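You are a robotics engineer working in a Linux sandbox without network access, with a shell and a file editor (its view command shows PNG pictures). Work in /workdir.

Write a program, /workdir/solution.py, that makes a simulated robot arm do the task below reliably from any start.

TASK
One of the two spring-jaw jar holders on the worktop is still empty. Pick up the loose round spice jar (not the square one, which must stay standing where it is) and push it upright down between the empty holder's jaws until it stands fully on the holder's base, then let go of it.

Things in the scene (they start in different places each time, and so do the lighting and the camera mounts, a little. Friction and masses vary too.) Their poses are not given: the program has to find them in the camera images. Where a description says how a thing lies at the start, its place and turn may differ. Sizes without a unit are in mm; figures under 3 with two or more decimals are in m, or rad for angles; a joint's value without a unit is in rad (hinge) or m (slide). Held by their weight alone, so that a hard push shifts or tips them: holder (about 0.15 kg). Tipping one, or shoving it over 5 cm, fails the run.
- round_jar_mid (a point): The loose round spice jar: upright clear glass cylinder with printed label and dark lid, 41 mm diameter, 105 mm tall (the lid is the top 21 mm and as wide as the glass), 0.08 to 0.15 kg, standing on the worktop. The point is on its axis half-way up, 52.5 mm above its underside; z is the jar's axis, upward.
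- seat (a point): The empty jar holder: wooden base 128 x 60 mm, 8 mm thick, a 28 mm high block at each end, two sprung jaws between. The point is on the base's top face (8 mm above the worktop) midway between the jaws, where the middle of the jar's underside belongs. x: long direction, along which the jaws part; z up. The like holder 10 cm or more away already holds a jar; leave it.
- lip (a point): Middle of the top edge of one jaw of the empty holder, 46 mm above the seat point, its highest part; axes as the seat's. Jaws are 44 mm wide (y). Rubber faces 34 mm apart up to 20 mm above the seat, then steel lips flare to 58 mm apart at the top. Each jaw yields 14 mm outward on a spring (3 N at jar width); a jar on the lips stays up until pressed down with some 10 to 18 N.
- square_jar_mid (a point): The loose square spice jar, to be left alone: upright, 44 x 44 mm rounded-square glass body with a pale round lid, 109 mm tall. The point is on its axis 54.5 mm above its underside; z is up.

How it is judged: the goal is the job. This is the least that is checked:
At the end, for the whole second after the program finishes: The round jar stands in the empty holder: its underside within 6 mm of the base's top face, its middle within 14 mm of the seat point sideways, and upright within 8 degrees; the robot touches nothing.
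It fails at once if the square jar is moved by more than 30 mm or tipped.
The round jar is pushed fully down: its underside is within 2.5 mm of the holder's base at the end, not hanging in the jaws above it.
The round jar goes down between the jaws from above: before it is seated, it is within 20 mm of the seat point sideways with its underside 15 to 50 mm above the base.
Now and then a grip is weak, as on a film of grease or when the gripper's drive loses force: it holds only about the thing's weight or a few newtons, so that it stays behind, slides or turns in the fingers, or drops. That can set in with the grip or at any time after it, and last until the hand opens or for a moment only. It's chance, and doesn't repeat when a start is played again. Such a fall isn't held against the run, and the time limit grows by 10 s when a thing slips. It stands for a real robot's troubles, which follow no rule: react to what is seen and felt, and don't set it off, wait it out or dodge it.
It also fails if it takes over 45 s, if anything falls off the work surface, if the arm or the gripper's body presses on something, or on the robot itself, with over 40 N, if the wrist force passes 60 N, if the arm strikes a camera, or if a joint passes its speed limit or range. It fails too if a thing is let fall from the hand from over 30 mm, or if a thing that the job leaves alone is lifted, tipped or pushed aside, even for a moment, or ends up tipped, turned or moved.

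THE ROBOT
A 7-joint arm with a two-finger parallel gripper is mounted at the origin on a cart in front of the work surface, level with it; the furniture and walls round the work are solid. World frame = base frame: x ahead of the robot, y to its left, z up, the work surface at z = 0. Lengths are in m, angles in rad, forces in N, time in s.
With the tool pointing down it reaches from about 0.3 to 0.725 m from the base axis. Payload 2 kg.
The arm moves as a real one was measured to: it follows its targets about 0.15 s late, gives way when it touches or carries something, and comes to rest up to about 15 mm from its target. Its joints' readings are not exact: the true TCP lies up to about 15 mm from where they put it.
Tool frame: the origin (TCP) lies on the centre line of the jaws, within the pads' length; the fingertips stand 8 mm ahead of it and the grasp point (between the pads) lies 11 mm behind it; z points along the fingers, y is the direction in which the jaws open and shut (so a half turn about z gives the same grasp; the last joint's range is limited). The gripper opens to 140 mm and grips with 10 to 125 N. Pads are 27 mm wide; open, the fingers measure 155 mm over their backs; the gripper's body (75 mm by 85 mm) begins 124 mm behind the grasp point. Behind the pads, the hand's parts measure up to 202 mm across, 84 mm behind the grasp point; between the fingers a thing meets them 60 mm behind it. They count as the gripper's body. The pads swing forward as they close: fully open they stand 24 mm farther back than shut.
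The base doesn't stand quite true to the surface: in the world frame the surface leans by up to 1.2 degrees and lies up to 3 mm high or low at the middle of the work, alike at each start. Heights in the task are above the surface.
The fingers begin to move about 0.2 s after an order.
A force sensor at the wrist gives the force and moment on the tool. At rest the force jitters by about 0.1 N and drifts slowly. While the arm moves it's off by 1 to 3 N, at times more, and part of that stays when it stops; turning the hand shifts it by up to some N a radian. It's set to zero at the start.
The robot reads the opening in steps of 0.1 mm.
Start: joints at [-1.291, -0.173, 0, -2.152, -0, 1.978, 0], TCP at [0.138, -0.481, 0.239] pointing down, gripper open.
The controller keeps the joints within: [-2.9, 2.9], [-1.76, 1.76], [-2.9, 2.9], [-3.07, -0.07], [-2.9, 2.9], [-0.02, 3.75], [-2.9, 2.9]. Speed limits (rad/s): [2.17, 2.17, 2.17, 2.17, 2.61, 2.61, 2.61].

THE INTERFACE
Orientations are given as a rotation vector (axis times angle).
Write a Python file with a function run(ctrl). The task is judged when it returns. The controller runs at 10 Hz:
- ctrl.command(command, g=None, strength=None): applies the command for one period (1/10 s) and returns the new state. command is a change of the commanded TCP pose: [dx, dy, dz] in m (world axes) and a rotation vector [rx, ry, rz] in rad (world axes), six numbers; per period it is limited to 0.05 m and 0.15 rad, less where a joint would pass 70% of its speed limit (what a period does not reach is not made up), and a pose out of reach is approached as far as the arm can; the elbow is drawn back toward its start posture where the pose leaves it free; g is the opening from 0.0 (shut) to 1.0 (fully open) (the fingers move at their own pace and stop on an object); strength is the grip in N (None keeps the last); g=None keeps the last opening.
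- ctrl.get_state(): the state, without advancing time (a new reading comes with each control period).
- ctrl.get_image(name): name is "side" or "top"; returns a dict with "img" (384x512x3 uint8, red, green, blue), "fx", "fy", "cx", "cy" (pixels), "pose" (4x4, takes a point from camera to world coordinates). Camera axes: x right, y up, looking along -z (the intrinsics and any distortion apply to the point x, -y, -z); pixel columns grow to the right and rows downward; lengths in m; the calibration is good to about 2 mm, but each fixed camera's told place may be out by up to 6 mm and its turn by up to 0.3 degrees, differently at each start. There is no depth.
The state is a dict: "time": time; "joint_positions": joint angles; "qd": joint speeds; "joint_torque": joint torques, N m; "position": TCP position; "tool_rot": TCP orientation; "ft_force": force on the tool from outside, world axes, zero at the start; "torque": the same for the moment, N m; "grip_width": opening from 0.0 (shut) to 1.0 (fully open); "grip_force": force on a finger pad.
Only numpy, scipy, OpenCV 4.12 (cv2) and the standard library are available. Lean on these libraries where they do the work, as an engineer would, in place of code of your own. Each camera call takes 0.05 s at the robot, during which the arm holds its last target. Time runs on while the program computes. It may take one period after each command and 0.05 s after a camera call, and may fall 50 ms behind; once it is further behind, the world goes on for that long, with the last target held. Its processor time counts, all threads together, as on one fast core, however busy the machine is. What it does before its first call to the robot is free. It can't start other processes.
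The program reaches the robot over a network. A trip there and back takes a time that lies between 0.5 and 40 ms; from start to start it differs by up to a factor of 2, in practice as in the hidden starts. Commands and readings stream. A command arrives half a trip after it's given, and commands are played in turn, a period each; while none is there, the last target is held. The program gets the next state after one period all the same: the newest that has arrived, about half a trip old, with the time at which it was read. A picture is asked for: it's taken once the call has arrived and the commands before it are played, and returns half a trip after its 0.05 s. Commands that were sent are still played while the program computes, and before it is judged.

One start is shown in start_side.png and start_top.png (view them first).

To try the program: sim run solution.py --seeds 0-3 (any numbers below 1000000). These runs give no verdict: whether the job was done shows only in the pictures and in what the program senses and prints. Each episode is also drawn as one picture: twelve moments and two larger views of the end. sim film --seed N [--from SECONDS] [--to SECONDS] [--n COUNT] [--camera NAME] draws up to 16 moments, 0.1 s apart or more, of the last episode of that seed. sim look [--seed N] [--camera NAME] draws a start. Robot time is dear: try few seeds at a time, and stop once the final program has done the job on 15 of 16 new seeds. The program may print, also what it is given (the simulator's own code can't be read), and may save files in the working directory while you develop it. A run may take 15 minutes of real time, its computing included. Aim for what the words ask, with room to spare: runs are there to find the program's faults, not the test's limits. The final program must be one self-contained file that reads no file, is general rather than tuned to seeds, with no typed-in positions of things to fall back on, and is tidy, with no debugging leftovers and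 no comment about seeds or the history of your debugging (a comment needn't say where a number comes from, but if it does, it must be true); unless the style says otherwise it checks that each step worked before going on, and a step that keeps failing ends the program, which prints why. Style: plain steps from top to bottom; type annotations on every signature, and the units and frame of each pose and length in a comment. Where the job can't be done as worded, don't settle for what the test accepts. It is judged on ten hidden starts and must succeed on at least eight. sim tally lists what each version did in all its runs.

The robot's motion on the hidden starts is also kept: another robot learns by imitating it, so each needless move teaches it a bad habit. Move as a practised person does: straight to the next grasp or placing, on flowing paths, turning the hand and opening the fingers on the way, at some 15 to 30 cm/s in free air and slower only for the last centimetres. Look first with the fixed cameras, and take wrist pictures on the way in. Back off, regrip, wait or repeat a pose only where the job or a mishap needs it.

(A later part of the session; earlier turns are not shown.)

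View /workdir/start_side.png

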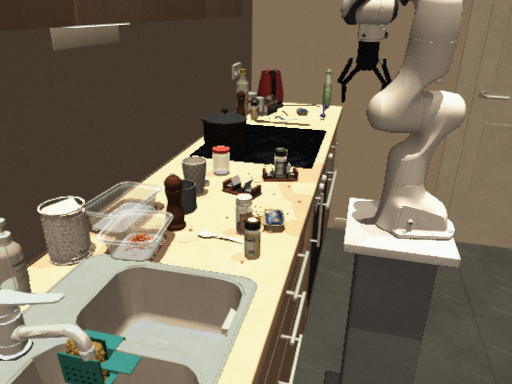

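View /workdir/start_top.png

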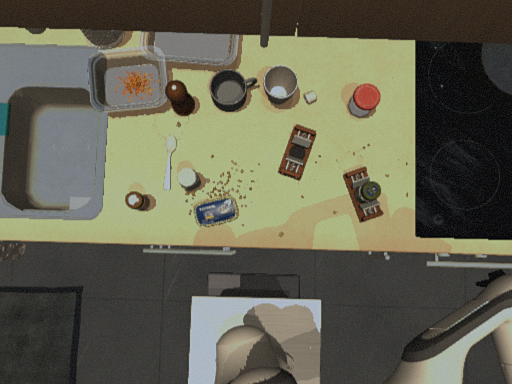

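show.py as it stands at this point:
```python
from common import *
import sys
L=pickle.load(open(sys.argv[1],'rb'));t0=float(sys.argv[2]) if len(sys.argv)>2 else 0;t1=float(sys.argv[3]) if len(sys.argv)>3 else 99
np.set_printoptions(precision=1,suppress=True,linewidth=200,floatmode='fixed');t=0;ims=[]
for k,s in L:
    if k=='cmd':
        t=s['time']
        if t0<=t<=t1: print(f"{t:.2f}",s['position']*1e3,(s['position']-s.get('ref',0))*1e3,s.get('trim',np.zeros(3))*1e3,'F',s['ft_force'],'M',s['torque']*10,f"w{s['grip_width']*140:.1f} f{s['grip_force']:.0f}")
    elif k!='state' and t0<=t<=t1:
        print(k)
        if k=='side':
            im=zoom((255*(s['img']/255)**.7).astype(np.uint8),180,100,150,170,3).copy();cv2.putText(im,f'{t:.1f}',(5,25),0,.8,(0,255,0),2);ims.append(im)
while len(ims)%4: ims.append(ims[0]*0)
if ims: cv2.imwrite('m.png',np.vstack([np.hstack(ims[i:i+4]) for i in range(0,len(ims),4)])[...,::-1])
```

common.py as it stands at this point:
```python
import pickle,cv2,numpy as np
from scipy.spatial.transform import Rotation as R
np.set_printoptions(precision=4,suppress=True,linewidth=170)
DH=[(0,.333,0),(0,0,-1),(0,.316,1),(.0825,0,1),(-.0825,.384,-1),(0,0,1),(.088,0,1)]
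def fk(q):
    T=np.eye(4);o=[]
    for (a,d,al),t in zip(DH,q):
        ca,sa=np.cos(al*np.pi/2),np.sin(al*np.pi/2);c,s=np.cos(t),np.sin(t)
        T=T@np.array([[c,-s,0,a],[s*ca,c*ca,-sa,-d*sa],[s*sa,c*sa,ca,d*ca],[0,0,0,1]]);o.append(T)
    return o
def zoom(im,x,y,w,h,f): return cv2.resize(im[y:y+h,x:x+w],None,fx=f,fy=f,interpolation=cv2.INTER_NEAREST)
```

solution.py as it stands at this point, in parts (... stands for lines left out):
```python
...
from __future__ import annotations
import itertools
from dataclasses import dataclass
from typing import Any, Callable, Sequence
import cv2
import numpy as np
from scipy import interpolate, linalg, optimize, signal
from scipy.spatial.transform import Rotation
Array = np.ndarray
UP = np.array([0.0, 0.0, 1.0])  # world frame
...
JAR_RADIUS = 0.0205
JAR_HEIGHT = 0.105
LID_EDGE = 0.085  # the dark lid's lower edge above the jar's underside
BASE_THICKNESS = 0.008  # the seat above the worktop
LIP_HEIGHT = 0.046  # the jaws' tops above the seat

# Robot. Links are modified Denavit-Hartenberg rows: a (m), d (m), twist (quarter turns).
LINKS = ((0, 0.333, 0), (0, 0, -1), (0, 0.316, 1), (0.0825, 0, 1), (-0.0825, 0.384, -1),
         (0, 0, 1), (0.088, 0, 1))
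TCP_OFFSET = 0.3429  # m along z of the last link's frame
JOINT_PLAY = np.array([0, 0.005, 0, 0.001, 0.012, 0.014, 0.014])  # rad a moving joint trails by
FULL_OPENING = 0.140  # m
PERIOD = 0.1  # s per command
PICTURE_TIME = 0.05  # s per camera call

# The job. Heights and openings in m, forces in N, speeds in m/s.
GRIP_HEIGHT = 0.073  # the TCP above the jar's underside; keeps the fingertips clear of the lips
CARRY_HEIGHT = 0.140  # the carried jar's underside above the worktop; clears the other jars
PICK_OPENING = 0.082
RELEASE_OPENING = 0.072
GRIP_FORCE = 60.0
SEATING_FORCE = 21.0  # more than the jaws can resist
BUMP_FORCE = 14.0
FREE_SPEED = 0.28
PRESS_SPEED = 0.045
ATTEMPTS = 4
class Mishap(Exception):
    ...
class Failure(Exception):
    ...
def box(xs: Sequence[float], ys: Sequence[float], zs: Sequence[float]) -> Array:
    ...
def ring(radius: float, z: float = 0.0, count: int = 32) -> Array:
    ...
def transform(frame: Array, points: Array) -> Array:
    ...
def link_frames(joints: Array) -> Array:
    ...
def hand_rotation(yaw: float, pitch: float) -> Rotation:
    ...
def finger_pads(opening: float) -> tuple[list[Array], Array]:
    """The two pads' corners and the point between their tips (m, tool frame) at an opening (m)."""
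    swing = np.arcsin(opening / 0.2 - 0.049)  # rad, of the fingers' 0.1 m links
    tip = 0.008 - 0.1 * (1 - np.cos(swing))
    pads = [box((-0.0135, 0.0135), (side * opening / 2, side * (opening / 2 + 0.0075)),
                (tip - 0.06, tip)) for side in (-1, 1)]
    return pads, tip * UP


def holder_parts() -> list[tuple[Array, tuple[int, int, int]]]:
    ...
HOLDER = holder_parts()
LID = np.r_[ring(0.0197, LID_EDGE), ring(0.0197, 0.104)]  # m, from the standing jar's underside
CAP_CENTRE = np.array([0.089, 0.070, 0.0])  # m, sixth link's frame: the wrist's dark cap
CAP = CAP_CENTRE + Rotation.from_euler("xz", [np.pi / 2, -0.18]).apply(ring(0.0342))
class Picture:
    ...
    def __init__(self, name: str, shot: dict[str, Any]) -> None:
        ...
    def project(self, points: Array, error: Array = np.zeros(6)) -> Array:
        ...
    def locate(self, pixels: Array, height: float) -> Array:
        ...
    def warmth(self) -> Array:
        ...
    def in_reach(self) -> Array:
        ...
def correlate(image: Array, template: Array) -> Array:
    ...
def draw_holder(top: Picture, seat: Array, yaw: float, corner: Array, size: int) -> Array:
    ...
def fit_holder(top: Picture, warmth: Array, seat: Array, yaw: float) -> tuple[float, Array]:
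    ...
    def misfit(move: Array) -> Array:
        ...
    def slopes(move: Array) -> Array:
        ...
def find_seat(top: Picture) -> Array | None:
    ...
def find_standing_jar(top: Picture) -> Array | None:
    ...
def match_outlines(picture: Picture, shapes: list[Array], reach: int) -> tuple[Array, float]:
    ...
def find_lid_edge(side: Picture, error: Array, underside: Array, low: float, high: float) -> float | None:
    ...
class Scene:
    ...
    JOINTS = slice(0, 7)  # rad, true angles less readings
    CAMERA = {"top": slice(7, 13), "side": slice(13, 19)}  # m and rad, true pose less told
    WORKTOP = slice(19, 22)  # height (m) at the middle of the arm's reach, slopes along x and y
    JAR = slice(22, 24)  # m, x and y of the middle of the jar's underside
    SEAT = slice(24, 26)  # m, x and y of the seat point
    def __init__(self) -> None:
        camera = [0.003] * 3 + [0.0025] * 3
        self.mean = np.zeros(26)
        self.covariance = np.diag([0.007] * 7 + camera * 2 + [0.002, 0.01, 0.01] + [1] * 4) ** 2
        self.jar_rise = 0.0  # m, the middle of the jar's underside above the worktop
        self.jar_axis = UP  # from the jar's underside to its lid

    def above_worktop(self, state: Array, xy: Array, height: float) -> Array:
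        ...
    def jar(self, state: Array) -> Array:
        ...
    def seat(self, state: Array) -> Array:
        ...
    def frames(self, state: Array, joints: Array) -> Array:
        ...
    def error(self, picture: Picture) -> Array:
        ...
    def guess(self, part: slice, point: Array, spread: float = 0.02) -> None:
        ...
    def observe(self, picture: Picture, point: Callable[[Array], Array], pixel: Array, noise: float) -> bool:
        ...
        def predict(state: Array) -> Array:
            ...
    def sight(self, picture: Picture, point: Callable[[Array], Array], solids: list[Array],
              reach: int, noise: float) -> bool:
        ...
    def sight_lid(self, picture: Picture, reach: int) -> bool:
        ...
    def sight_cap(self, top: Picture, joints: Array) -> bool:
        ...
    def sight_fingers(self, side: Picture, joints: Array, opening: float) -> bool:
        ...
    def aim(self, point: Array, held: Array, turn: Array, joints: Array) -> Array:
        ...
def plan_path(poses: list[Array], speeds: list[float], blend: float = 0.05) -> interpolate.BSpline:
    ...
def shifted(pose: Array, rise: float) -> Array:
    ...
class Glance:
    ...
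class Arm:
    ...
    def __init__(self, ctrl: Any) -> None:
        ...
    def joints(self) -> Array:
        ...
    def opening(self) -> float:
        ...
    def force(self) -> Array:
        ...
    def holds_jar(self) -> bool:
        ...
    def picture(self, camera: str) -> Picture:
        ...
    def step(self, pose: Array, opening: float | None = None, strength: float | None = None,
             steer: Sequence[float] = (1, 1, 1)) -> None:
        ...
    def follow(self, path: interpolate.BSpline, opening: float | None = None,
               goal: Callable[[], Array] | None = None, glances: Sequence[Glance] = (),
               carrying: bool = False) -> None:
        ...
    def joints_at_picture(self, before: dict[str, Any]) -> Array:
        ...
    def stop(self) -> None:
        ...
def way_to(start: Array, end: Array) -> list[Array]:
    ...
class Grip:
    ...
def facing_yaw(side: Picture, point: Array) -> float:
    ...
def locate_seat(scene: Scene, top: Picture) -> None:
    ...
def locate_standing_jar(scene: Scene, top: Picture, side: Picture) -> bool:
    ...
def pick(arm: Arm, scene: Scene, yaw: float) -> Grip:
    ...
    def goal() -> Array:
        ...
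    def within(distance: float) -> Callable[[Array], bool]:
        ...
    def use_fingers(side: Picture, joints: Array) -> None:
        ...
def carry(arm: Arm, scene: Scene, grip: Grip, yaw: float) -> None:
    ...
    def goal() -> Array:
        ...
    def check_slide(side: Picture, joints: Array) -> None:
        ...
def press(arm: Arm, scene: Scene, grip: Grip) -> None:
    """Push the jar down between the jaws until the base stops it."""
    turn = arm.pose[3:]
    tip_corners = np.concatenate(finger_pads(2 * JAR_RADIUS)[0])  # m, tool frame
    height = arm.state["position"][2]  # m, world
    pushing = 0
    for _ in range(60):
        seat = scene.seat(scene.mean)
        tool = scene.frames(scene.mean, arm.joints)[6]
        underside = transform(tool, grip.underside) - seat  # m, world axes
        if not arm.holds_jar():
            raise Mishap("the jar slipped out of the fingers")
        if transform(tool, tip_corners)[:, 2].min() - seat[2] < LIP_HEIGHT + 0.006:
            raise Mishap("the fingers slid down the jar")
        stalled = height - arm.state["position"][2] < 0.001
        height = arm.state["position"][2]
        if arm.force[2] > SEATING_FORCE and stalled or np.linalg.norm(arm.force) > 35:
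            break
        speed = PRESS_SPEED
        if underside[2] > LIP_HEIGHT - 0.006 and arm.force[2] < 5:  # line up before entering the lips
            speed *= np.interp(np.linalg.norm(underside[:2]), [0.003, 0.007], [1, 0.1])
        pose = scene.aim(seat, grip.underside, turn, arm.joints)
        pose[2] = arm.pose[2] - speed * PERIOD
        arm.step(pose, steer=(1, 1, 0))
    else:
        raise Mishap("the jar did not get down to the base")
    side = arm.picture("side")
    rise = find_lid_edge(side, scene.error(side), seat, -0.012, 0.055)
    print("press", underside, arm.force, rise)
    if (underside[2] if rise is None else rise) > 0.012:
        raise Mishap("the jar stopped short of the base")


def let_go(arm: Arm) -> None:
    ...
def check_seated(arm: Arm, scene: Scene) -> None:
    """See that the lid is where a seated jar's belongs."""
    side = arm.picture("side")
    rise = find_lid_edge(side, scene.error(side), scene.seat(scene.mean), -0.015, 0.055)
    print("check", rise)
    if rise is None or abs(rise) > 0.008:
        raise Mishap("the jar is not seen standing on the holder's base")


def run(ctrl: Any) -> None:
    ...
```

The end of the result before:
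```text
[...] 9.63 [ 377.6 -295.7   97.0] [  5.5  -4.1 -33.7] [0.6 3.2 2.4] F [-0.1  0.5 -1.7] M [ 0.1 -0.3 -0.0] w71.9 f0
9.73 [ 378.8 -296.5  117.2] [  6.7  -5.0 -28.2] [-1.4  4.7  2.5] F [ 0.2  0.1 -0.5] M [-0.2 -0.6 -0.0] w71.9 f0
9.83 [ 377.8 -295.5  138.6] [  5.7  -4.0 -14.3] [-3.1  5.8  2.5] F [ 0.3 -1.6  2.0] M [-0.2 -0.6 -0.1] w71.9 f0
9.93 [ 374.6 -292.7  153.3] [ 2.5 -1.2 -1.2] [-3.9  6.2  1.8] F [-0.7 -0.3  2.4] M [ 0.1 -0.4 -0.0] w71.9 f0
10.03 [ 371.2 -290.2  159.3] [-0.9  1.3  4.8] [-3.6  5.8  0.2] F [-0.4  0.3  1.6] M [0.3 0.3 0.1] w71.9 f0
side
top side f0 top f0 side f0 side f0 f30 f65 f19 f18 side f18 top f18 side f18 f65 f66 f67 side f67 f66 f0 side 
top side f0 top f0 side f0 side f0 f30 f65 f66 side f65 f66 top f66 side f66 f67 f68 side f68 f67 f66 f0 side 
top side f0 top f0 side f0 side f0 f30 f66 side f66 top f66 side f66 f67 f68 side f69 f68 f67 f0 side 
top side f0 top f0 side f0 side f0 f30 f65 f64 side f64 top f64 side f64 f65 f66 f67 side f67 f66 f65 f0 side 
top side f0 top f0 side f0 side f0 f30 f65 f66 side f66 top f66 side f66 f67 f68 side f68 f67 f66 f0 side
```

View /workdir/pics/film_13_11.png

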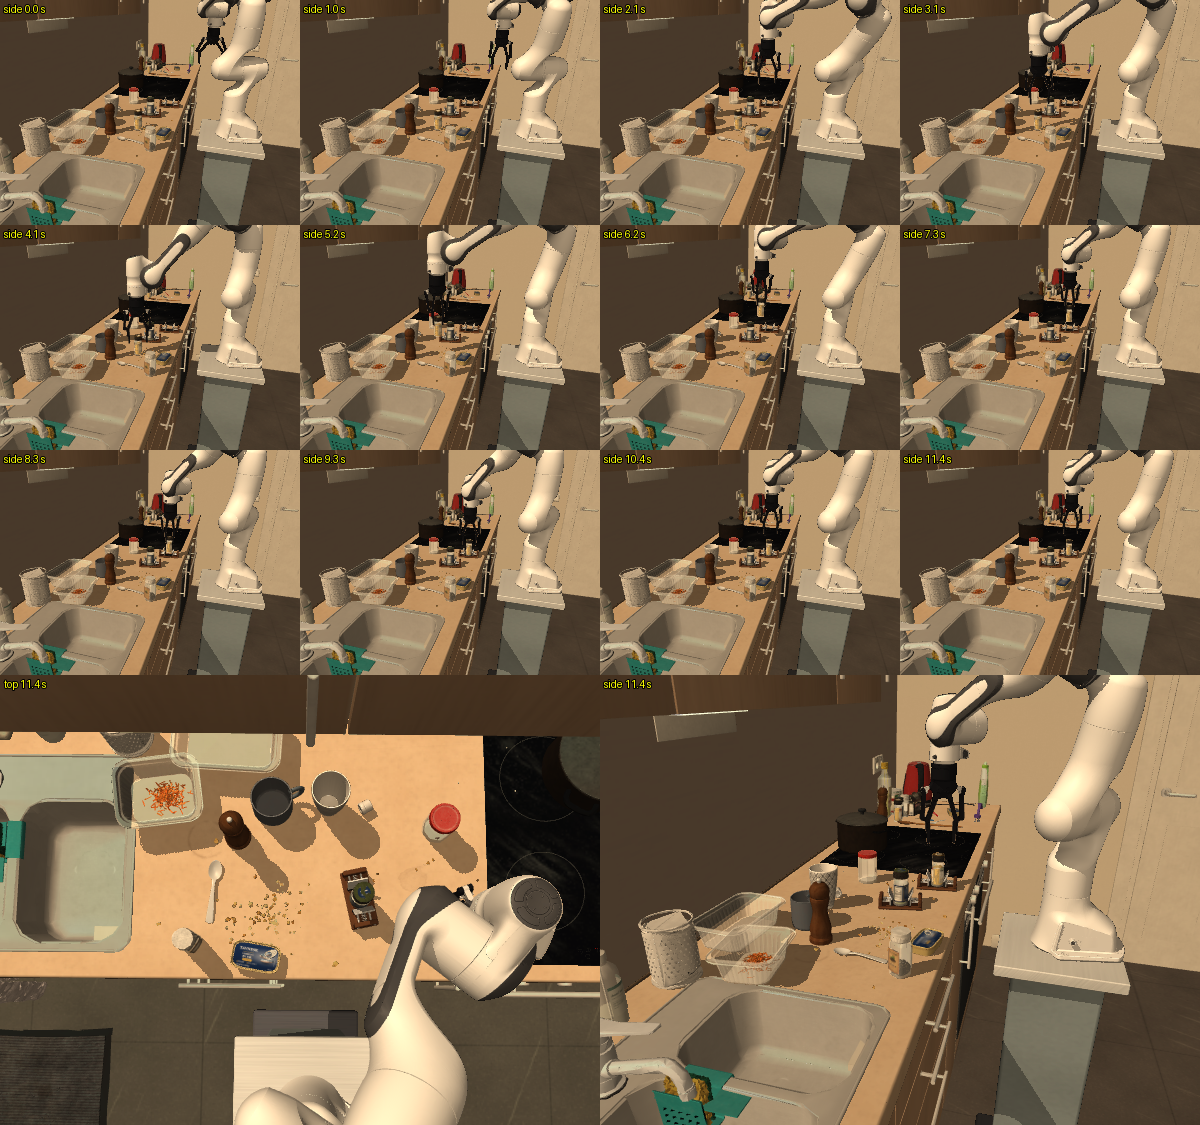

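```bash
cd /workdir; python3 show.py logs/21764533.pkl 4.8 10.3| cut -c1-150 | awk 'NR<14 || NR>36'; cat > cal.py <<'E'
import sys,pickle,glob
from solution import *
np.set_printoptions(precision=4,suppress=True,linewidth=170)
runs=[];SD=np.sqrt(np.diag(Scene().covariance));SD[22:]=.02;free=np.r_[0:19,22:26]
for f in sys.argv[1:]:
    L=pickle.load(open(f,'rb'))
    top,side=[Picture(k,s) for k,s in L if k in('top','side')][:2]
    S=[s for k,s in L if k=='cmd'];sp=interpolate.CubicHermiteSpline([s['time'] for s in S],[s['joint_positions'] for s in S],[s['qd'] for s in S])
    obs=[];sc=Scene();o0=sc.observe
    def o(pic,pt,px,n): obs.append([pic,pt,px,n,cur]);return o0(pic,pt,px,n)
    sc.observe=o;cur=('fix',);locate_seat(sc,top);locate_standing_jar(sc,top,side);qg=None
    for i,(k,im) in enumerate(L):
        if k=='cmd' and im['grip_force']>50 and qg is None: qg=im['joint_positions']
        nxt=[s for kk,s in L[i:] if kk=='cmd']
        if k not in('top','side') or i<4 or not nxt: continue
        t=nxt[0]['time'];q=sp(t-.15);p=Picture(k,im)
        if k=='top': cur=('cap',t);sc.sight_cap(p,q)
        elif qg is None: cur=('fin',t,finger_pads(nxt[0]['grip_width']*.14)[1]);sc.sight_fingers(p,q,nxt[0]['grip_width']*.14)
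    last=[Picture(k,s) for k,s in L if k=='side'][-1];rise=find_lid_edge(last,sc.error(last),sc.seat(sc.mean),-.015,.015)
    row=last.project(sc.seat(sc.mean)+(rise+.085)*UP,sc.error(last))[1]
    G=[s for s in S if s['grip_force']>5];qs=min(G[len(G)//2:],key=lambda s:s['position'][2])['joint_positions']
    runs.append((f,sc,sp,obs,qg,qs,last,row))
def one(g,u,run,show=False):
    f,sc,sp,obs,qg,qs,last,row=run;tau,cap,plane,tipz=g[0],g[1:4],g[4:7],g[7]
    x=np.zeros(26);x[22:]=sc.mean[22:];x[free]+=u*SD[free];x[19:22]=plane;o=[u];txt=''
    for pic,pt,px,n,c in obs:
        if c[0]=='cap': P=transform(sc.frames(x,sp(c[1]-tau))[5],cap)
        elif c[0]=='fin': P=transform(sc.frames(x,sp(c[1]-tau))[6],c[2]+tipz*UP)
        else: P=pt(x)
        r=px-pic.project(P,x[sc.CAMERA[pic.name]]);o.append(r/.35);txt+=f' {c[0]}{r.round(1)}'
    h=transform(linalg.inv(sc.frames(x,qg)[6]),sc.jar(x));u_=transform(sc.frames(x,qs)[6],h*[1,0,1])-sc.seat(x)
    rr=row-last.project(sc.seat(x)+.085*UP,x[13:19])[1];o+=[[(u_[2]+.0005)/.001,rr/.5]]
    if show: print(f,txt,'\n  held',(h*1e3).round(1),'seat',(u_*1e3).round(1),round(rr,1),'dq',(x[:6]*1e3).round(1),'cams',(x[7:19]*1e3).round(1))
    return np.concatenate(o)
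def res(p,show=False):
    g=p[:8];return np.concatenate([(g[1:4]-[.089,.07,0])/.005,g[4:7]/[.002,.012,.012],[g[7]/.003]]+[one(g,p[8+23*j:31+23*j],r,show) for j,r in enumerate(runs)])
p=np.r_[.15,.089,.07,0,0,0,0,0,np.zeros(23*len(runs))]
n=[len(one(p[:8],p[8:31],r)) for r in runs];sp_=np.zeros((7+sum(n),len(p)));sp_[:,:8]=1;a=7
for j,m in enumerate(n): sp_[a:a+m,8+23*j:31+23*j]=1;a+=m
f=optimize.least_squares(res,p,lambda p:optimize._numdiff.approx_derivative(res,p,sparsity=sp_).toarray(),loss='soft_l1',f_scale=2,x_scale='jac',max_nfev=25);res(f.x,True);print(f.x[:8],np.sqrt(np.diag(np.linalg.inv(f.jac.T@f.jac)))[:8])
E
python3 cal.py logs/*.pkl
```

```text
4.85 [423.6 277.2  77.3] [-1.0  1.1 -2.5] [3.8 3.4 0.6] F [ 0.2  0.2 -0.0] M [ 0.6 -1.0 -0.0] w59.7 f0
4.95 [424.7 277.3  77.8] [ 0.1  1.2 -2.0] [3.7 3.0 1.2] F [1.1 1.2 0.9] M [ 2.1 -3.8  0.0] w39.7 f30
5.05 [425.6 277.2  78.1] [ 1.0  1.1 -1.6] [3.4 2.7 1.7] F [-0.5 -0.3 -0.6] M [ 0.2 -0.1 -0.1] w38.2 f65
5.15 [426.0 276.8  78.0] [ 1.5  0.7 -5.4] [3.0 2.5 2.2] F [0.1 0.3 1.4] M [ 1.6  0.2 -0.0] w38.2 f65
5.25 [426.3 276.7  78.2] [  1.7   0.5 -15.6] [2.5 2.3 2.5] F [-0.5  0.1 -1.4] M [ 0.5 -0.0 -0.1] w39.8 f19
5.35 [428.5 277.2  82.4] [  4.0   1.1 -28.8] [1.3 1.9 2.7] F [-0.3 -1.0 -2.0] M [ 0.5 -0.7  0.0] w39.8 f18
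5.45 [431.1 277.9  95.0] [  6.5   1.7 -36.3] [-0.7  1.4  2.9] F [ 0.0  0.1 -1.9] M [ 0.6 -0.6  0.0] w39.8 f18
5.55 [432.8 278.0 115.6] [  8.4   1.8 -35.8] [-3.1  0.9  3.0] F [-0.4 -0.2 -0.8] M [ 0.6 -1.0  0.0] w39.8 f18
5.65 [432.2 277.3 139.5] [  7.9   1.2 -32.0] [-5.4  0.5  3.0] F [-0.3 -0.3  0.1] M [ 0.6 -0.8  0.0] w39.8 f18
5.75 [429.2 276.0 162.6] [  3.7   9.5 -39.5] [-6.9  0.5  3.0] F [-1.3  1.5  0.0] M [ 1.6 -0.1 -0.1] w39.8 f18
side
5.90 [426.4 267.0 198.4] [ -2.0  20.7 -16.9] [-7.1 -0.2  2.4] F [-0.7  1.2  2.0] M [ 2.4 -0.4 -0.0] w39.8 f18
6.00 [425.9 252.7 213.5] [-6.5 33.4 -4.5] [-6.6 -0.4  1.4] F [-2.0  2.5  0.7] M [ 3.3  0.8 -0.0] w39.8 f18
8.30 [478.7 -95.9 122.7] [-2.7  0.0  7.4] [3.2 2.9 1.8] F [-0.7 -0.2 -0.3] M [ 0.3 -0.4 -0.0] w39.8 f18
8.40 [478.7 -95.6 118.8] [-2.8  0.3  7.9] [4.1 2.8 1.8] F [-0.3  0.3 -0.6] M [ 0.4 -0.7  0.0] w39.8 f18
8.50 [479.3 -95.5 114.4] [-2.2  0.5  8.1] [4.7 2.7 1.8] F [-0.4  0.3 -0.8] M [ 0.4 -0.7 -0.1] w39.8 f18
8.60 [480.2 -95.5 109.8] [-1.4  0.4  8.0] [5.1 2.6 1.8] F [-0.3  0.3 -0.8] M [ 0.5 -0.7 -0.1] w39.8 f18
8.70 [481.2 -95.8 105.6] [-0.4  0.1  8.3] [5.2 2.5 1.8] F [-0.4 -0.2  1.1] M [-0.2  0.9  0.1] w39.8 f18
8.80 [481.9 -96.1 102.6] [ 0.3 -0.2  9.8] [5.1 2.6 1.8] F [-1.3  0.5  2.1] M [0.7 2.1 0.0] w38.2 f65
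8.90 [482.2 -96.1  99.4] [ 0.5 -0.1 11.1] [4.9 2.6 1.8] F [-1.0  0.2  1.1] M [1.3 0.3 0.1] w38.2 f65
9.00 [482.1 -96.0  94.9] [ 0.4 -0.0 11.1] [4.8 2.6 1.8] F [-0.3  0.2  2.0] M [0.7 1.1 0.0] w38.2 f65
9.10 [482.0 -95.9  90.0] [ 0.3  0.0 10.7] [4.7 2.6 1.8] F [-0.1  0.2  1.9] M [ 0.6  0.9 -0.0] w38.2 f65
9.20 [482.0 -95.9  85.3] [ 0.3  0.0 10.5] [4.6 2.6 1.8] F [0.1 0.5 2.5] M [0.6 0.8 0.0] w38.2 f65
9.30 [482.2 -95.9  81.5] [ 0.4  0.0 11.1] [4.4 2.6 1.8] F [-2.4  1.4 10.3] M [ 1.5 10.5 -0.0] w38.2 f66
9.40 [482.6 -95.9  81.5] [ 0.7 -0.0 15.7] [4.2 2.6 1.8] F [-3.1  0.7 12.2] M [1.9 9.6 0.0] w38.2 f66
9.50 [482.6 -96.0  81.4] [ 0.8 -0.1 20.0] [3.9 2.6 1.8] F [-4.0  0.9 16.7] M [ 2.3 13.3  0.0] w38.2 f66
9.60 [482.9 -96.0  81.2] [ 1.1 -0.1 24.4] [3.6 2.7 1.8] F [-4.5  0.9 21.5] M [ 2.6 16.7  0.1] w38.2 f67
side
9.75 [483.3 -96.1  81.1] [ 1.5 -0.2 12.1] [3.6 2.7 1.8] F [-5.6  1.0 25.5] M [ 3.4 20.2  0.1] w38.2 f67
9.85 [483.5 -96.1  81.4] [ 1.6 -0.2  0.2] [3.6 2.7 1.8] F [-3.2  0.7 13.6] M [ 2.0 11.6  0.1] w38.2 f67
9.95 [483.6 -96.1  81.7] [ 1.8 -0.2  0.4] [3.6 2.7 1.8] F [-1.2  0.2  4.1] M [ 1.1  3.9 -0.0] w38.2 f66
10.05 [483.5 -96.1  81.5] [ 1.7 -0.2  0.3] [3.6 2.7 1.8] F [0.0 0.4 0.2] M [ 0.4 -0.2 -0.1] w60.5 f0
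10.15 [483.5 -96.1  81.5] [ 1.7 -0.2 -3.2] [3.1 2.7 1.7] F [-0.4  0.3 -0.1] M [ 0.4 -0.3 -0.0] w71.9 f0
10.25 [483.7 -96.2  81.7] [  1.8  -0.3 -13.5] [2.6 2.8 1.8] F [-0.5  0.2 -0.7] M [ 0.5  0.2 -0.0] w71.9 f0
logs/21369192.pkl  fix[-0.  0.] fix[0.1 0.1] fix[-0.1  0.1] cap[-0.1  0.1] cap[-0.1 -0. ] cap[-0.3  0.1] fin[-0.2  2.5] fin[-0. -0.] fin[ 0.1 -0.2] fin[ 0.2 -0.3] cap[ 0.1 -0. ] cap[ 0.1 -0.2] cap[0.3 0. ] 
  held [ 3.8  1.3 79.3] seat [ 1.6  1.9 -0.2] -0.2 dq [ -3.1  -0.1   2.5  -6.7   6.1 -11.8] cams [-2.9 -1.6 -1.1 -0.3  0.6  0.9 -0.1 -0.9  5.5 -3.  -1.  -0.3]
logs/21378823.pkl  fix[-0. -0.] fix[0.  0.1] fix[-0.1 -0. ] cap[-0.  0.] cap[ 0.  -0.1] cap[-0.2  0.1] fin[-0.2 -0. ] fin[ 0.  -0.3] fin[0.1 0.1] fin[0.2 0.3] cap[ 0.1 -0.2] cap[0.1 0.1] cap[-0.1  0. ] 
  held [ 5.   1.8 77.6] seat [ 3.4  6.6 -3.2] -0.1 dq [ 1.7 -0.3 -0.  -9.3  2.  -7. ] cams [ 2.1 -4.3  1.3 -2.1 -1.7  0.7  0.9 -0.2 -0.2  0.4 -0.7  0.5]
logs/21761877.pkl  fix[-0.  0.] fix[0.  0.1] fix[-0.1  0.1] cap[-0.  -0.1] fin[-0.2  0.1] fin[ 0.3 -0.1] cap[0. 0.] 
  held [-0.1  1.4 74.8] seat [-1.7  1.  -0.3] -0.1 dq [-1.9  4.1 -0.3 -4.8 -0.5 -4.4] cams [ 0.5  0.6  0.1  0.7 -1.   0.3 -0.2 -0.6  1.  -0.7 -0.2 -0.3]
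logs/21764533.pkl  fix[-0.1  0. ] fix[0.1 0.2] fix[-0.2  0.1] cap[-0.1  0. ] fin[-0.   0.1] fin[ 0.1 -0. ] cap[ 0.1 -0.1] 
  held [-0.1  1.  72.9] seat [ 0.9  0.5 -0.8] -0.5 dq [ 2.   5.9  0.6 -1.5  3.1 -9.9] cams [ 1.1  3.  -2.   1.6 -2.5 -0.8 -1.1 -0.5 -0.9  1.7  0.8 -0.8]
logs/21765979.pkl  fix[-0.1  0. ] fix[0.1 0. ] fix[-0.1  0.3] cap[ 0. -0.] fin[-0.  0.] fin[ 0.1 -0.1] cap[-0.1  0. ] 
  held [ 0.4  1.8 73.7] seat [ 0.8  0.9 -0.6] -0.4 dq [ 1.  -0.3  1.7 -8.8 -1.7 -4.1] cams [ 2.6  0.3  0.7  0.6 -1.9 -0.   1.2 -0.3  1.  -0.6 -0.7  0.8]
logs/21775648.pkl  fix[ 0. -0.] fix[0.  0.1] fix[-0.1 -0. ] cap[0.2 0.2] fin[-0.1  0.2] fin[ 0.  -0.4] cap[-0.2 -0.1] 
  held [-0.2  1.4 72.5] seat [0.6 1.1 0.2] 0.3 dq [  2.2   2.8   0.7 -11.1  -1.2   5.6] cams [ 2.9  1.7  6.9  1.2 -2.8 -1.  -4.3  0.4 -2.7  1.4  2.1 -2.8]
logs/21791171.pkl  fix[ 0. -0.] fix[0.1 0.1] fix[-0.1  0.1] cap[ 0.  -0.1] fin[ 0.  -0.3] fin[0.1 0.2] cap[-0.1  0.1] 
  held [-0.4  0.1 72. ] seat [-0.4 -0.  -0.3] 0.1 dq [ 4.1  5.5  6.2 -5.1 -2.1 -6.1] cams [ 0.5 -2.1  0.9 -0.1 -1.8 -0.4 -1.3 -0.3 -0.4 -0.1  0.5 -0.9]
logs/21794033.pkl  fix[-0.  0.] fix[-0. -0.] fix[ 0.1 -0. ] cap[0.1 0.3] fin[-0.1  0.5] fin[ 0.1 -0.4] cap[ 0.  -0.2] 
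  held [-0.5  1.3 72.5] seat [ 1.  -0.4 -0.2] -0.1 dq [ 4.3  5.1  2.5 -8.2  2.1  0.8] cams [ 1.   2.7  0.2  1.4 -0.3 -1.2  0.9  0.7 -0.4  0.8 -0.3  0.8]
[ 0.1497  0.0889  0.07    0.0003 -0.002   0.0057  0.0134  0.0024] [0.001  0.0011 0.0025 0.0014 0.0013 0.0051 0.0012 0.0016]
```

```bash
cd /workdir; cat > inj.py <<'E'

def INJECT(w,g,strength):
    st,m=w.st,w.mem
    if st['grip_force']>40 and 't0' not in m: m['t0']=st['time'];m['p0']=st['position'].copy()
    if 't0' in m and 'done' not in m:
        seat=SC[0].seat(SC[0].mean);p=st['position']
        frac=1-np.linalg.norm((p-seat)[:2])/np.linalg.norm((m['p0']-seat)[:2])
        mode=MODE(m['p0'])
        if mode[0]=='drop' and (frac>mode[1] or 'n' in m) or mode[0]=='lift' and (st['time']>m['t0']+mode[1]):
            m['n']=m.get('n',0)+1
            if m['n']>3: m['done']=1
            else: return .0425/.14,strength
        if mode[0]=='press' and frac>.9 and (p[2]-seat[2]<.119 or 'n' in m):
            m['n']=1
            if g>.3: m['done']=1
            else: return mode[1]/.14,strength
    return g,strength
E
(cat solution.py shim.py inj.py; echo "MODE=lambda p:('drop',.15+(p[0]*1e4%1)*.6)") > dev.py; sim run dev.py --seeds 30-33 | grep -v drawn
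(cat solution.py shim.py inj.py; echo "MODE=lambda p:('press',.0412)") | sed 's/^        arm.picture("side")$/        [arm.step(arm.pose,.07) for _ in range(12)];arm.picture("side")/' > dev.py; sim run dev.py --seeds 34
```

```text
seed 30: ran (12.11 s, 0.14 s of it while the program computed)
  peaks (forces smoothed over 0.04 s; joint_speed as a share of its limit): {'wrist_N': 3.35, 'joint_speed': 0.31}
  printed:
    slide 5.25 -0.002
    slide 5.9583 0.004
    Stopped: the jar slipped out of the fingers.
    top(-0.0,0.0) top(0.1,-0.2) side(-4.8,0.1) top(3.5,2.6) side(0.8,5.9) side(-0.5,-3.1) top(-5.6,-1.0)REJ
    LOG logs/21939963.pkl
seed 31: ran (12.62 s, 0.16 s of it while the program computed)
  peaks (forces smoothed over 0.04 s; joint_speed as a share of its limit): {'wrist_N': 6.8, 'joint_speed': 0.35}
  printed:
    slide 5.8667 0.001
    Stopped: the jar slipped out of the fingers.
    top(-0.0,0.0) top(-0.6,-0.3) side(4.5,-0.7) top(2.8,-0.3) side(2.6,2.6) side(0.4,-0.7)
    LOG logs/21924708.pkl
seed 32: ran (13.12 s, 0.17 s of it while the program computed)
  peaks (forces smoothed over 0.04 s; joint_speed as a share of its limit): {'wrist_N': 6.69, 'joint_speed': 0.37}
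  printed:
    slide 6.175 -0.002
    Stopped: the jar slipped out of the fingers.
    top(0.0,0.0) top(-0.5,-0.5) side(0.6,-0.8) top(-5.7,-0.6) side(4.0,2.5) side(0.4,1.0)
    LOG logs/21945404.pkl
seed 33: ran (12.9 s, 0.18 s of it while the program computed)
  peaks (forces smoothed over 0.04 s; joint_speed as a share of its limit): {'wrist_N': 4.9, 'joint_speed': 0.38}
  printed:
    slide 5.9917 -0.002
    Stopped: the jar slipped out of the fingers.
    top(0.0,0.0) top(-0.7,-0.6) side(1.4,1.5) top(1.2,1.3) side(3.1,3.2) side(0.4,0.5) top(-0.2,0.2)
    LOG logs/21949380.pkl
4 run
seed 34: ran (15.78 s, 0.12 s of it while the program computed)
  peaks (forces smoothed over 0.04 s; joint_speed as a share of its limit): {'wrist_N': 4.33, 'joint_speed': 0.31}
  printed:
    slide 5.525 0.0
    slide 6.725 0.003
    Stopped: the fingers slid down the jar.
    top(-0.0,0.0) top(0.5,0.1) side(-0.4,1.1) top(4.8,3.9) side(1.8,2.8) side(0.6,-0.3) top(-0.6,-0.8)
    LOG logs/22007700.pkl
seed 34 drawn, picture: /workdir/pics/film_18_34.png
1 run
```

```bash
cd /workdir; python3 show.py logs/22007700.pkl 7.6 10.9 | cut -c1-140;  python3 -c "
from common import *
o=[]
for f in (21939963,21924708,21945404,21949380,22007700):
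  L=pickle.load(open(f'logs/{f}.pkl','rb'));T=[s['img'] for k,s in L if k=='top'];S=[s['img'] for k,s in L if k=='side']
  z=lambda im:cv2.resize(im[120:250,120:420],None,fx=2.4,fy=2.4,interpolation=cv2.INTER_CUBIC)
  o.append(np.hstack([z(T[0]),z(T[-1]),cv2.resize(S[-1][130:260,180:330],None,fx=2.4,fy=2.4,interpolation=cv2.INTER_CUBIC)]))
cv2.imwrite('m.png',np.vstack(o)[...,::-1])"
```

View /workdir/m.png

```text
7.62 [492.0 -87.9 128.7] [-2.3 -0.4  7.2] [ 2.3 -2.5  1.4] F [-0.0  0.1 -0.1] M [-0.1 -0.7 -0.1] w38.1 f65
7.72 [491.7 -87.9 124.3] [-2.6 -0.4  7.2] [ 3.0 -2.3  1.4] F [-0.3 -0.3 -0.2] M [ 0.1 -0.8 -0.1] w38.1 f65
7.83 [492.1 -88.1 119.8] [-2.2 -0.6  7.2] [ 3.7 -2.2  1.4] F [-0.6 -0.1 -0.5] M [ 0.0 -0.8  0.1] w38.1 f65
7.92 [492.9 -88.3 115.3] [-1.5 -0.8  7.2] [ 4.1 -1.9  1.4] F [ 0.3  0.6 -0.7] M [ 0.1 -1.0  0.0] w38.1 f65
8.03 [493.8 -88.5 111.0] [-0.7 -1.0  7.3] [ 4.3 -1.6  1.4] F [0.6 0.9 0.0] M [ 0.6 -1.6 -0.0] w41.2 f0
8.12 [495.0 -88.8 107.6] [ 0.5 -1.3  8.5] [ 4.1 -1.2  1.4] F [-0.0 -0.6  2.4] M [-0.7  0.5  0.1] w41.2 f1
8.22 [495.5 -88.9 104.6] [ 0.9 -1.5 10.0] [ 3.8 -0.8  1.4] F [-0.8 -0.8  2.6] M [-0.8  1.1  0.1] w41.2 f1
8.32 [495.4 -89.0 100.8] [ 0.7 -1.5 10.7] [ 3.6 -0.3  1.4] F [0.0 0.0 2.6] M [-0.6  0.2  0.0] w41.2 f1
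8.43 [494.4 -88.7  95.7] [-0.3 -1.3 10.1] [3.7 0.1 1.4] F [-1.2  0.5  1.2] M [-0.6  0.9  0.0] w41.2 f0
8.53 [493.5 -88.2  89.7] [-1.2 -0.7  8.6] [4.0 0.3 1.4] F [-0.3  0.5  1.2] M [-0.2  0.3 -0.0] w41.2 f0
8.62 [493.6 -87.7  84.5] [-1.2 -0.2  7.9] [4.3 0.3 1.4] F [-0.8 -0.3  0.1] M [-0.3  0.6 -0.0] w41.2 f0
8.72 [493.9 -87.4  80.2] [-1.0  0.0  8.1] [4.6 0.3 1.4] F [-0.8  0.7  0.3] M [-0.4  1.0  0.2] w41.2 f0
8.82 [494.1 -87.3  76.3] [-0.8  0.1  8.6] [4.8 0.3 1.4] F [-0.4  0.3  1.4] M [-0.6  1.2  0.0] w41.2 f0
8.93 [494.2 -87.4  72.1] [-0.7  0.0  9.0] [5.0 0.3 1.4] F [-0.4 -0.4  0.9] M [-0.6  1.4  0.0] w41.2 f0
9.03 [494.4 -87.4  67.8] [ 0.2 -0.0 -4.3] [5.0 0.3 1.4] F [-0.7 -0.8  0.2] M [-0.6  1.3 -0.0] w41.2 f0
9.12 [494.6 -87.4  66.8] [ 0.4 -0.0 -5.3] [5.0 0.3 1.5] F [-1.2 -0.0 -0.6] M [-0.1  0.7  0.0] w41.2 f0
9.22 [495.9 -87.4  67.7] [ 1.7 -0.0 -4.4] [4.5 0.3 2.9] F [-0.7  0.5  0.2] M [-0.2  0.4  0.1] w41.2 f0
9.32 [496.5 -87.4  68.1] [ 2.2  0.0 -4.0] [3.8 0.3 4.1] F [-0.4  0.6 -0.4] M [-0.1  0.6  0.0] w41.2 f0
9.43 [496.5 -87.4  68.1] [ 2.2 -0.0 -4.0] [3.2 0.3 5.3] F [-0.6  0.3 -0.7] M [-0.0  0.8  0.1] w41.2 f0
9.53 [496.6 -87.6  68.5] [ 2.4 -0.2 -3.6] [2.5 0.4 6.3] F [-0.2 -0.2 -0.3] M [-0.2  1.0  0.1] w41.2 f0
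9.62 [497.2 -87.9  69.6] [ 2.9 -0.5 -2.5] [1.6 0.5 7.1] F [-0.5  0.1 -0.3] M [-0.2  0.9 -0.0] w41.2 f0
9.72 [497.9 -88.2  71.1] [ 3.7 -0.8 -1.0] [0.5 0.8 7.4] F [-0.1  0.2 -0.7] M [-0.1  0.9  0.0] w41.2 f0
9.82 [498.6 -88.3  72.5] [ 4.3 -0.9  0.3] [-0.8  1.0  7.3] F [ 0.1  0.4 -0.7] M [-0.1  0.7  0.0] w41.2 f0
9.93 [498.3 -88.3  73.0] [ 4.1 -0.9  0.9] [-2.0  1.3  7.0] F [-0.4  0.4 -0.6] M [-0.3  0.2  0.1] w41.2 f0
10.03 [497.4 -88.0  73.2] [ 3.2 -0.7  1.1] [-3.0  1.5  6.7] F [ 0.1  0.4 -0.3] M [ 0.1 -0.7  0.1] w41.2 f0
10.12 [496.3 -87.7  73.4] [ 2.1 -0.3  1.3] [-3.6  1.6  6.3] F [ 0.3  0.5 -0.3] M [ 0.3 -1.8  0.0] w41.2 f0
10.22 [495.3 -87.3  73.5] [1.0 0.1 1.4] [-3.9  1.6  5.9] F [ 1.1  0.6 -0.3] M [ 0.3 -2.7 -0.1] w41.2 f0
10.32 [494.4 -87.1  73.5] [0.2 0.3 1.4] [-4.0  1.5  5.5] F [0.8 0.2 0.5] M [ 0.3 -2.5 -0.1] w41.2 f0
10.43 [493.8 -87.1  73.4] [-0.4  0.3  1.3] [-3.8  1.4  5.1] F [ 0.8  0.7 -0.1] M [ 0.6 -2.7 -0.0] w41.2 f0
10.53 [492.6 -87.2  72.8] [-1.6  0.2  0.7] [-3.4  1.4  4.9] F [-0.3  0.6  0.2] M [ 0.2 -0.4  0.0] w63.5 f0
10.62 [491.6 -87.3  72.1] [-2.6  0.1 -0.0] [-2.6  1.3  4.9] F [-0.1  0.3 -0.4] M [ 0.1 -0.6  0.1] w70.0 f0
10.72 [491.4 -87.4  72.0] [-2.8  0.0 -0.1] [-1.7  1.3  4.9] F [0.3 0.3 0.4] M [ 0.1 -0.8  0.0] w70.0 f0
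10.82 [491.5 -87.3  72.0] [-2.8  0.1 -0.1] [-0.9  1.3  5.0] F [0.4 0.5 0.1] M [ 0.2 -0.8 -0.1] w70.0 f0
```

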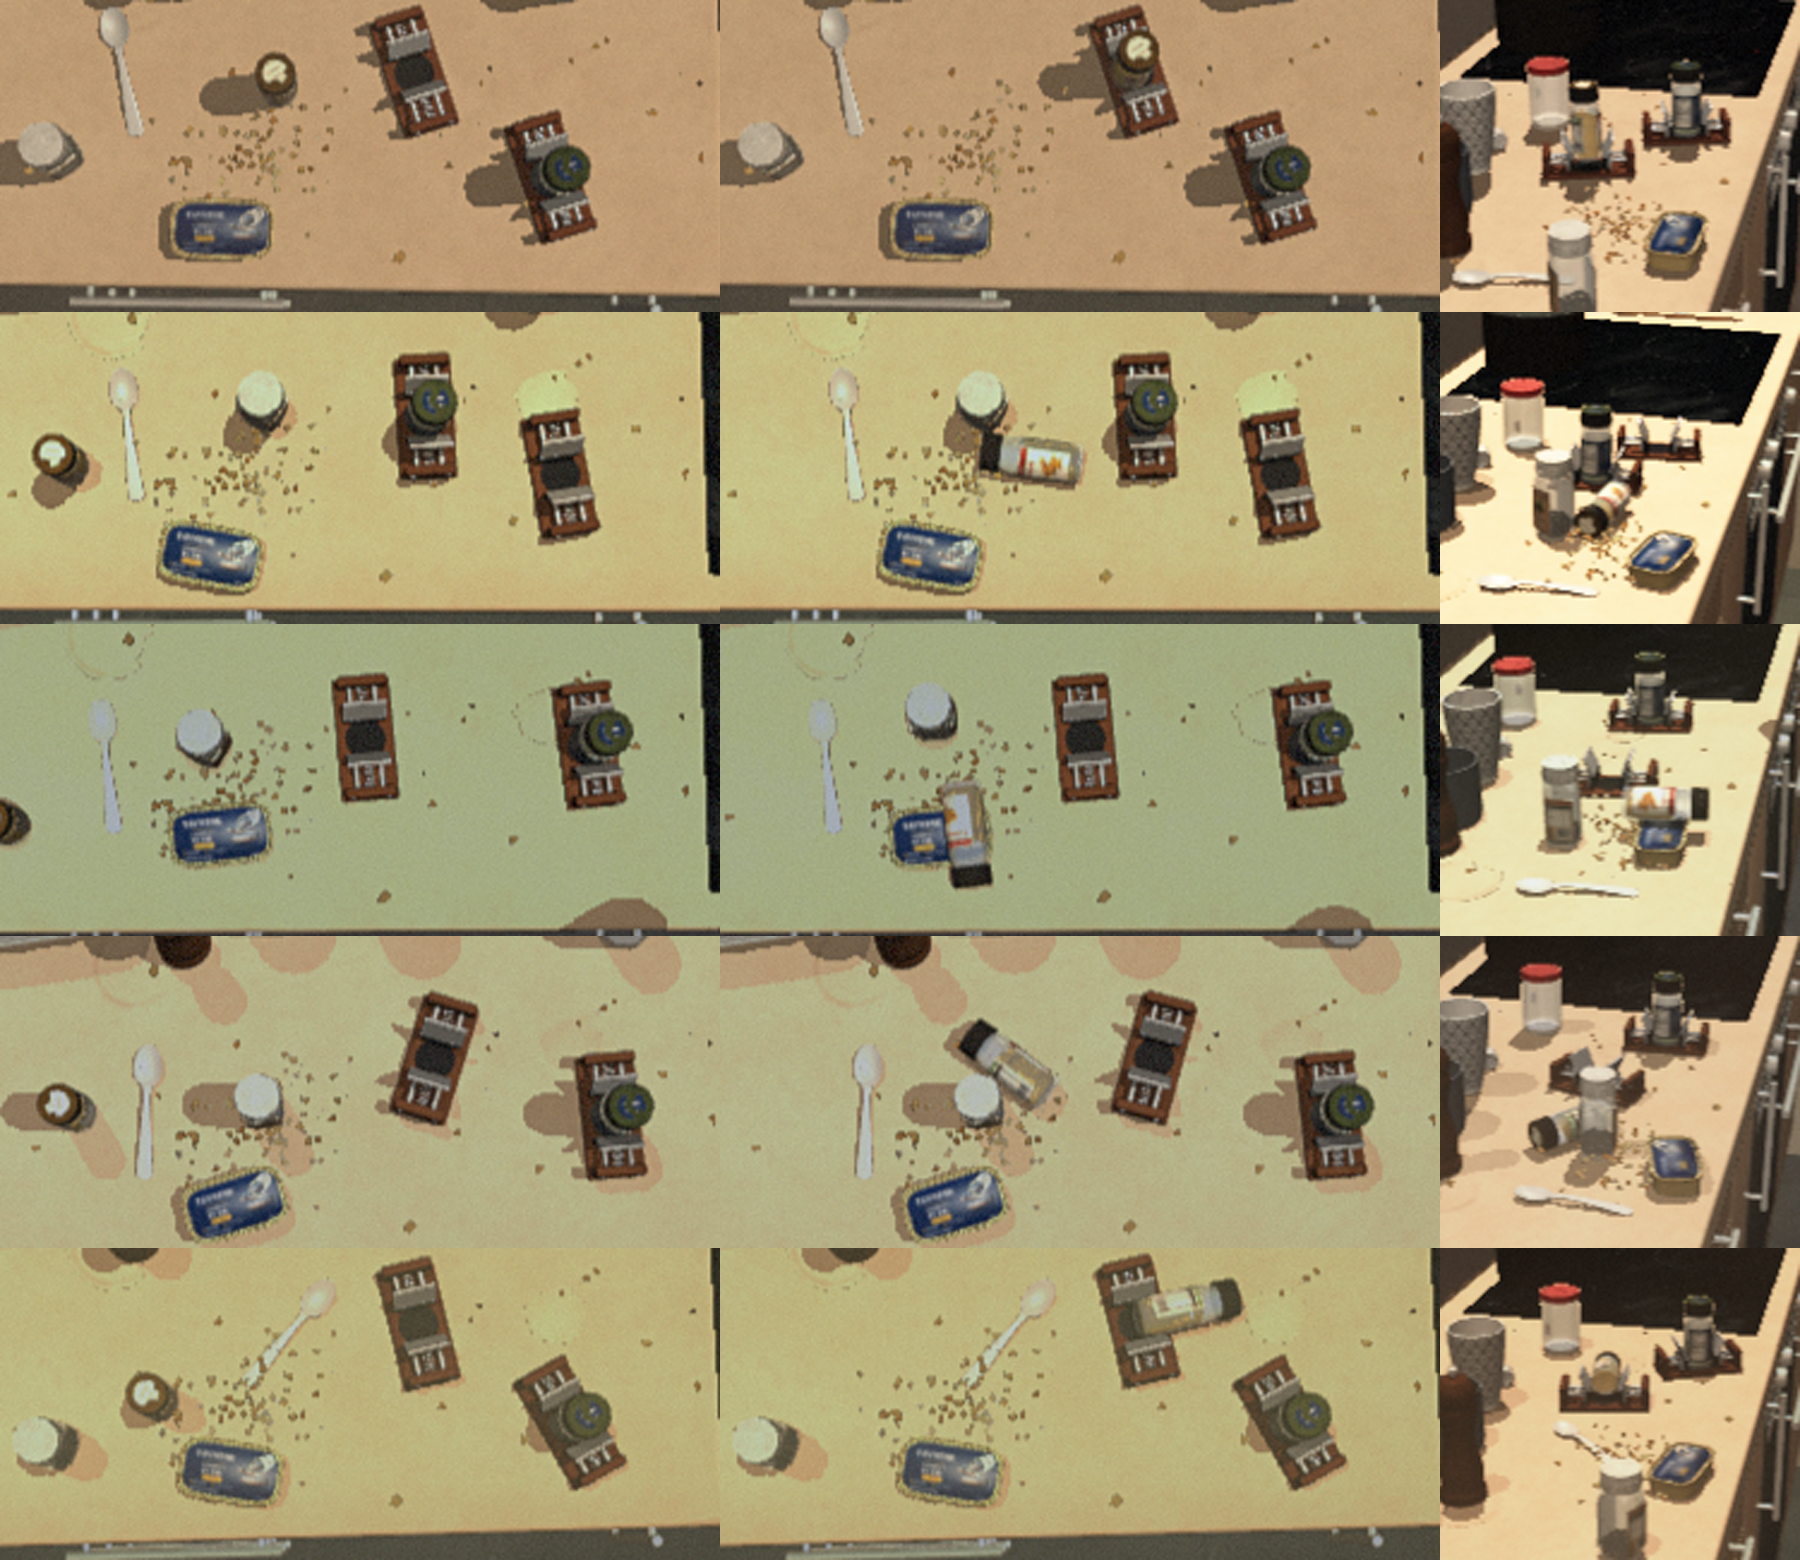

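```bash
cd /workdir; python3 - <<'E'
s=open('solution.py').read()
s=s.replace("""        self.covariance = np.diag([0.007] * 7 + camera * 2 + [0.002, 0.01, 0.01] + [1] * 4) ** 2""","""        self.mean[self.WORKTOP] = WORKTOP_LEAN
        self.covariance = np.diag([0.007] * 7 + camera * 2 + [0.0015, 0.005, 0.003] + [1] * 4) ** 2""")
s=s.replace("FULL_OPENING = 0.140  # m\n","WORKTOP_LEAN = (-0.002, 0.006, 0.013)  # as measured from this base: see Scene.WORKTOP\nFULL_OPENING = 0.140  # m\n")
s=s.replace("tip = 0.008 - 0.1","tip = 0.010 - 0.1")
open('solution.py','w').write(s)
E
(cat solution.py shim.py; cat <<'E'
def press(arm,scene,grip):
    for _ in range(40):
        seat=scene.seat(scene.mean);u=transform(scene.frames(scene.mean,arm.joints)[6],grip.underside)-seat
        if u[2]<.031: break
        pose=scene.aim(seat,grip.underside,arm.pose[3:],arm.joints);pose[2]=arm.pose[2]-.003;arm.step(pose,steer=(1,1,0))
    for _ in range(3): arm.step(arm.pose,steer=(0,0,0))
    print(transform(scene.frames(scene.mean,arm.joints)[6],grip.underside)-seat,arm.force)
    for _ in range(8):
        arm.step(arm.pose,.06,steer=(0,0,0));side=arm.picture('side');print(arm.opening,find_lid_edge(side,scene.error(side),seat,-.012,.055))
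    raise Mishap('perch')
E
) > dev.py; sim run dev.py --seeds 34,35;  python3 show.py logs/21939963.pkl 0 4 >/dev/null
```

View /workdir/m.png

```text
seed 34: ran (15.22 s, 0.15 s of it while the program computed)
  peaks (forces smoothed over 0.04 s; joint_speed as a share of its limit): {'wrist_N': 4.67, 'joint_speed': 0.31}
  printed:
    slide 5.5583 0.0
    slide 6.6583 0.003
    [-0.0006 -0.0009  0.0282] [-0.5878  0.2589  2.1665]
    0.037672 0.024
    0.04964 0.029
    0.059976 0.031
    0.059976 0.031
    0.059976 0.032
    0.059976 0.032
    0.059976 0.032
    0.059976 0.031
    Stopped: perch.
    top(0.1,-0.2) top(0.5,0.1) side(-0.4,1.0) top(4.7,3.9) side(1.7,1.9) side(0.8,-0.2) top(-0.9,-0.8)
    LOG logs/22116299.pkl
seed 35: ran (15.91 s, 0.13 s of it while the program computed)
  peaks (forces smoothed over 0.04 s; joint_speed as a share of its limit): {'wrist_N': 4.52, 'joint_speed': 0.33}
  printed:
    slide 5.9417 -0.001
    slide 7.4417 0.001
    [-0.0001 -0.0012  0.0249] [-0.7825 -0.1675  1.4265]
    0.038216 0.026
    0.048144 0.028
    0.059976 0.028
    0.059976 0.029
    0.059976 0.03
    0.059976 0.033
    0.059976 0.042
    0.059976 0.05
    Stopped: perch.
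    top(0.1,-0.2) top(0.0,-0.7) side(-0.2,1.7) top(-0.3,1.3) side(3.8,2.9) side(0.1,-0.9) top(2.4,0.3)
    LOG logs/22108203.pkl
seed 34 drawn, picture: /workdir/pics/film_20_34.png
seed 35 drawn, picture: /workdir/pics/film_20_35.png
2 run
```

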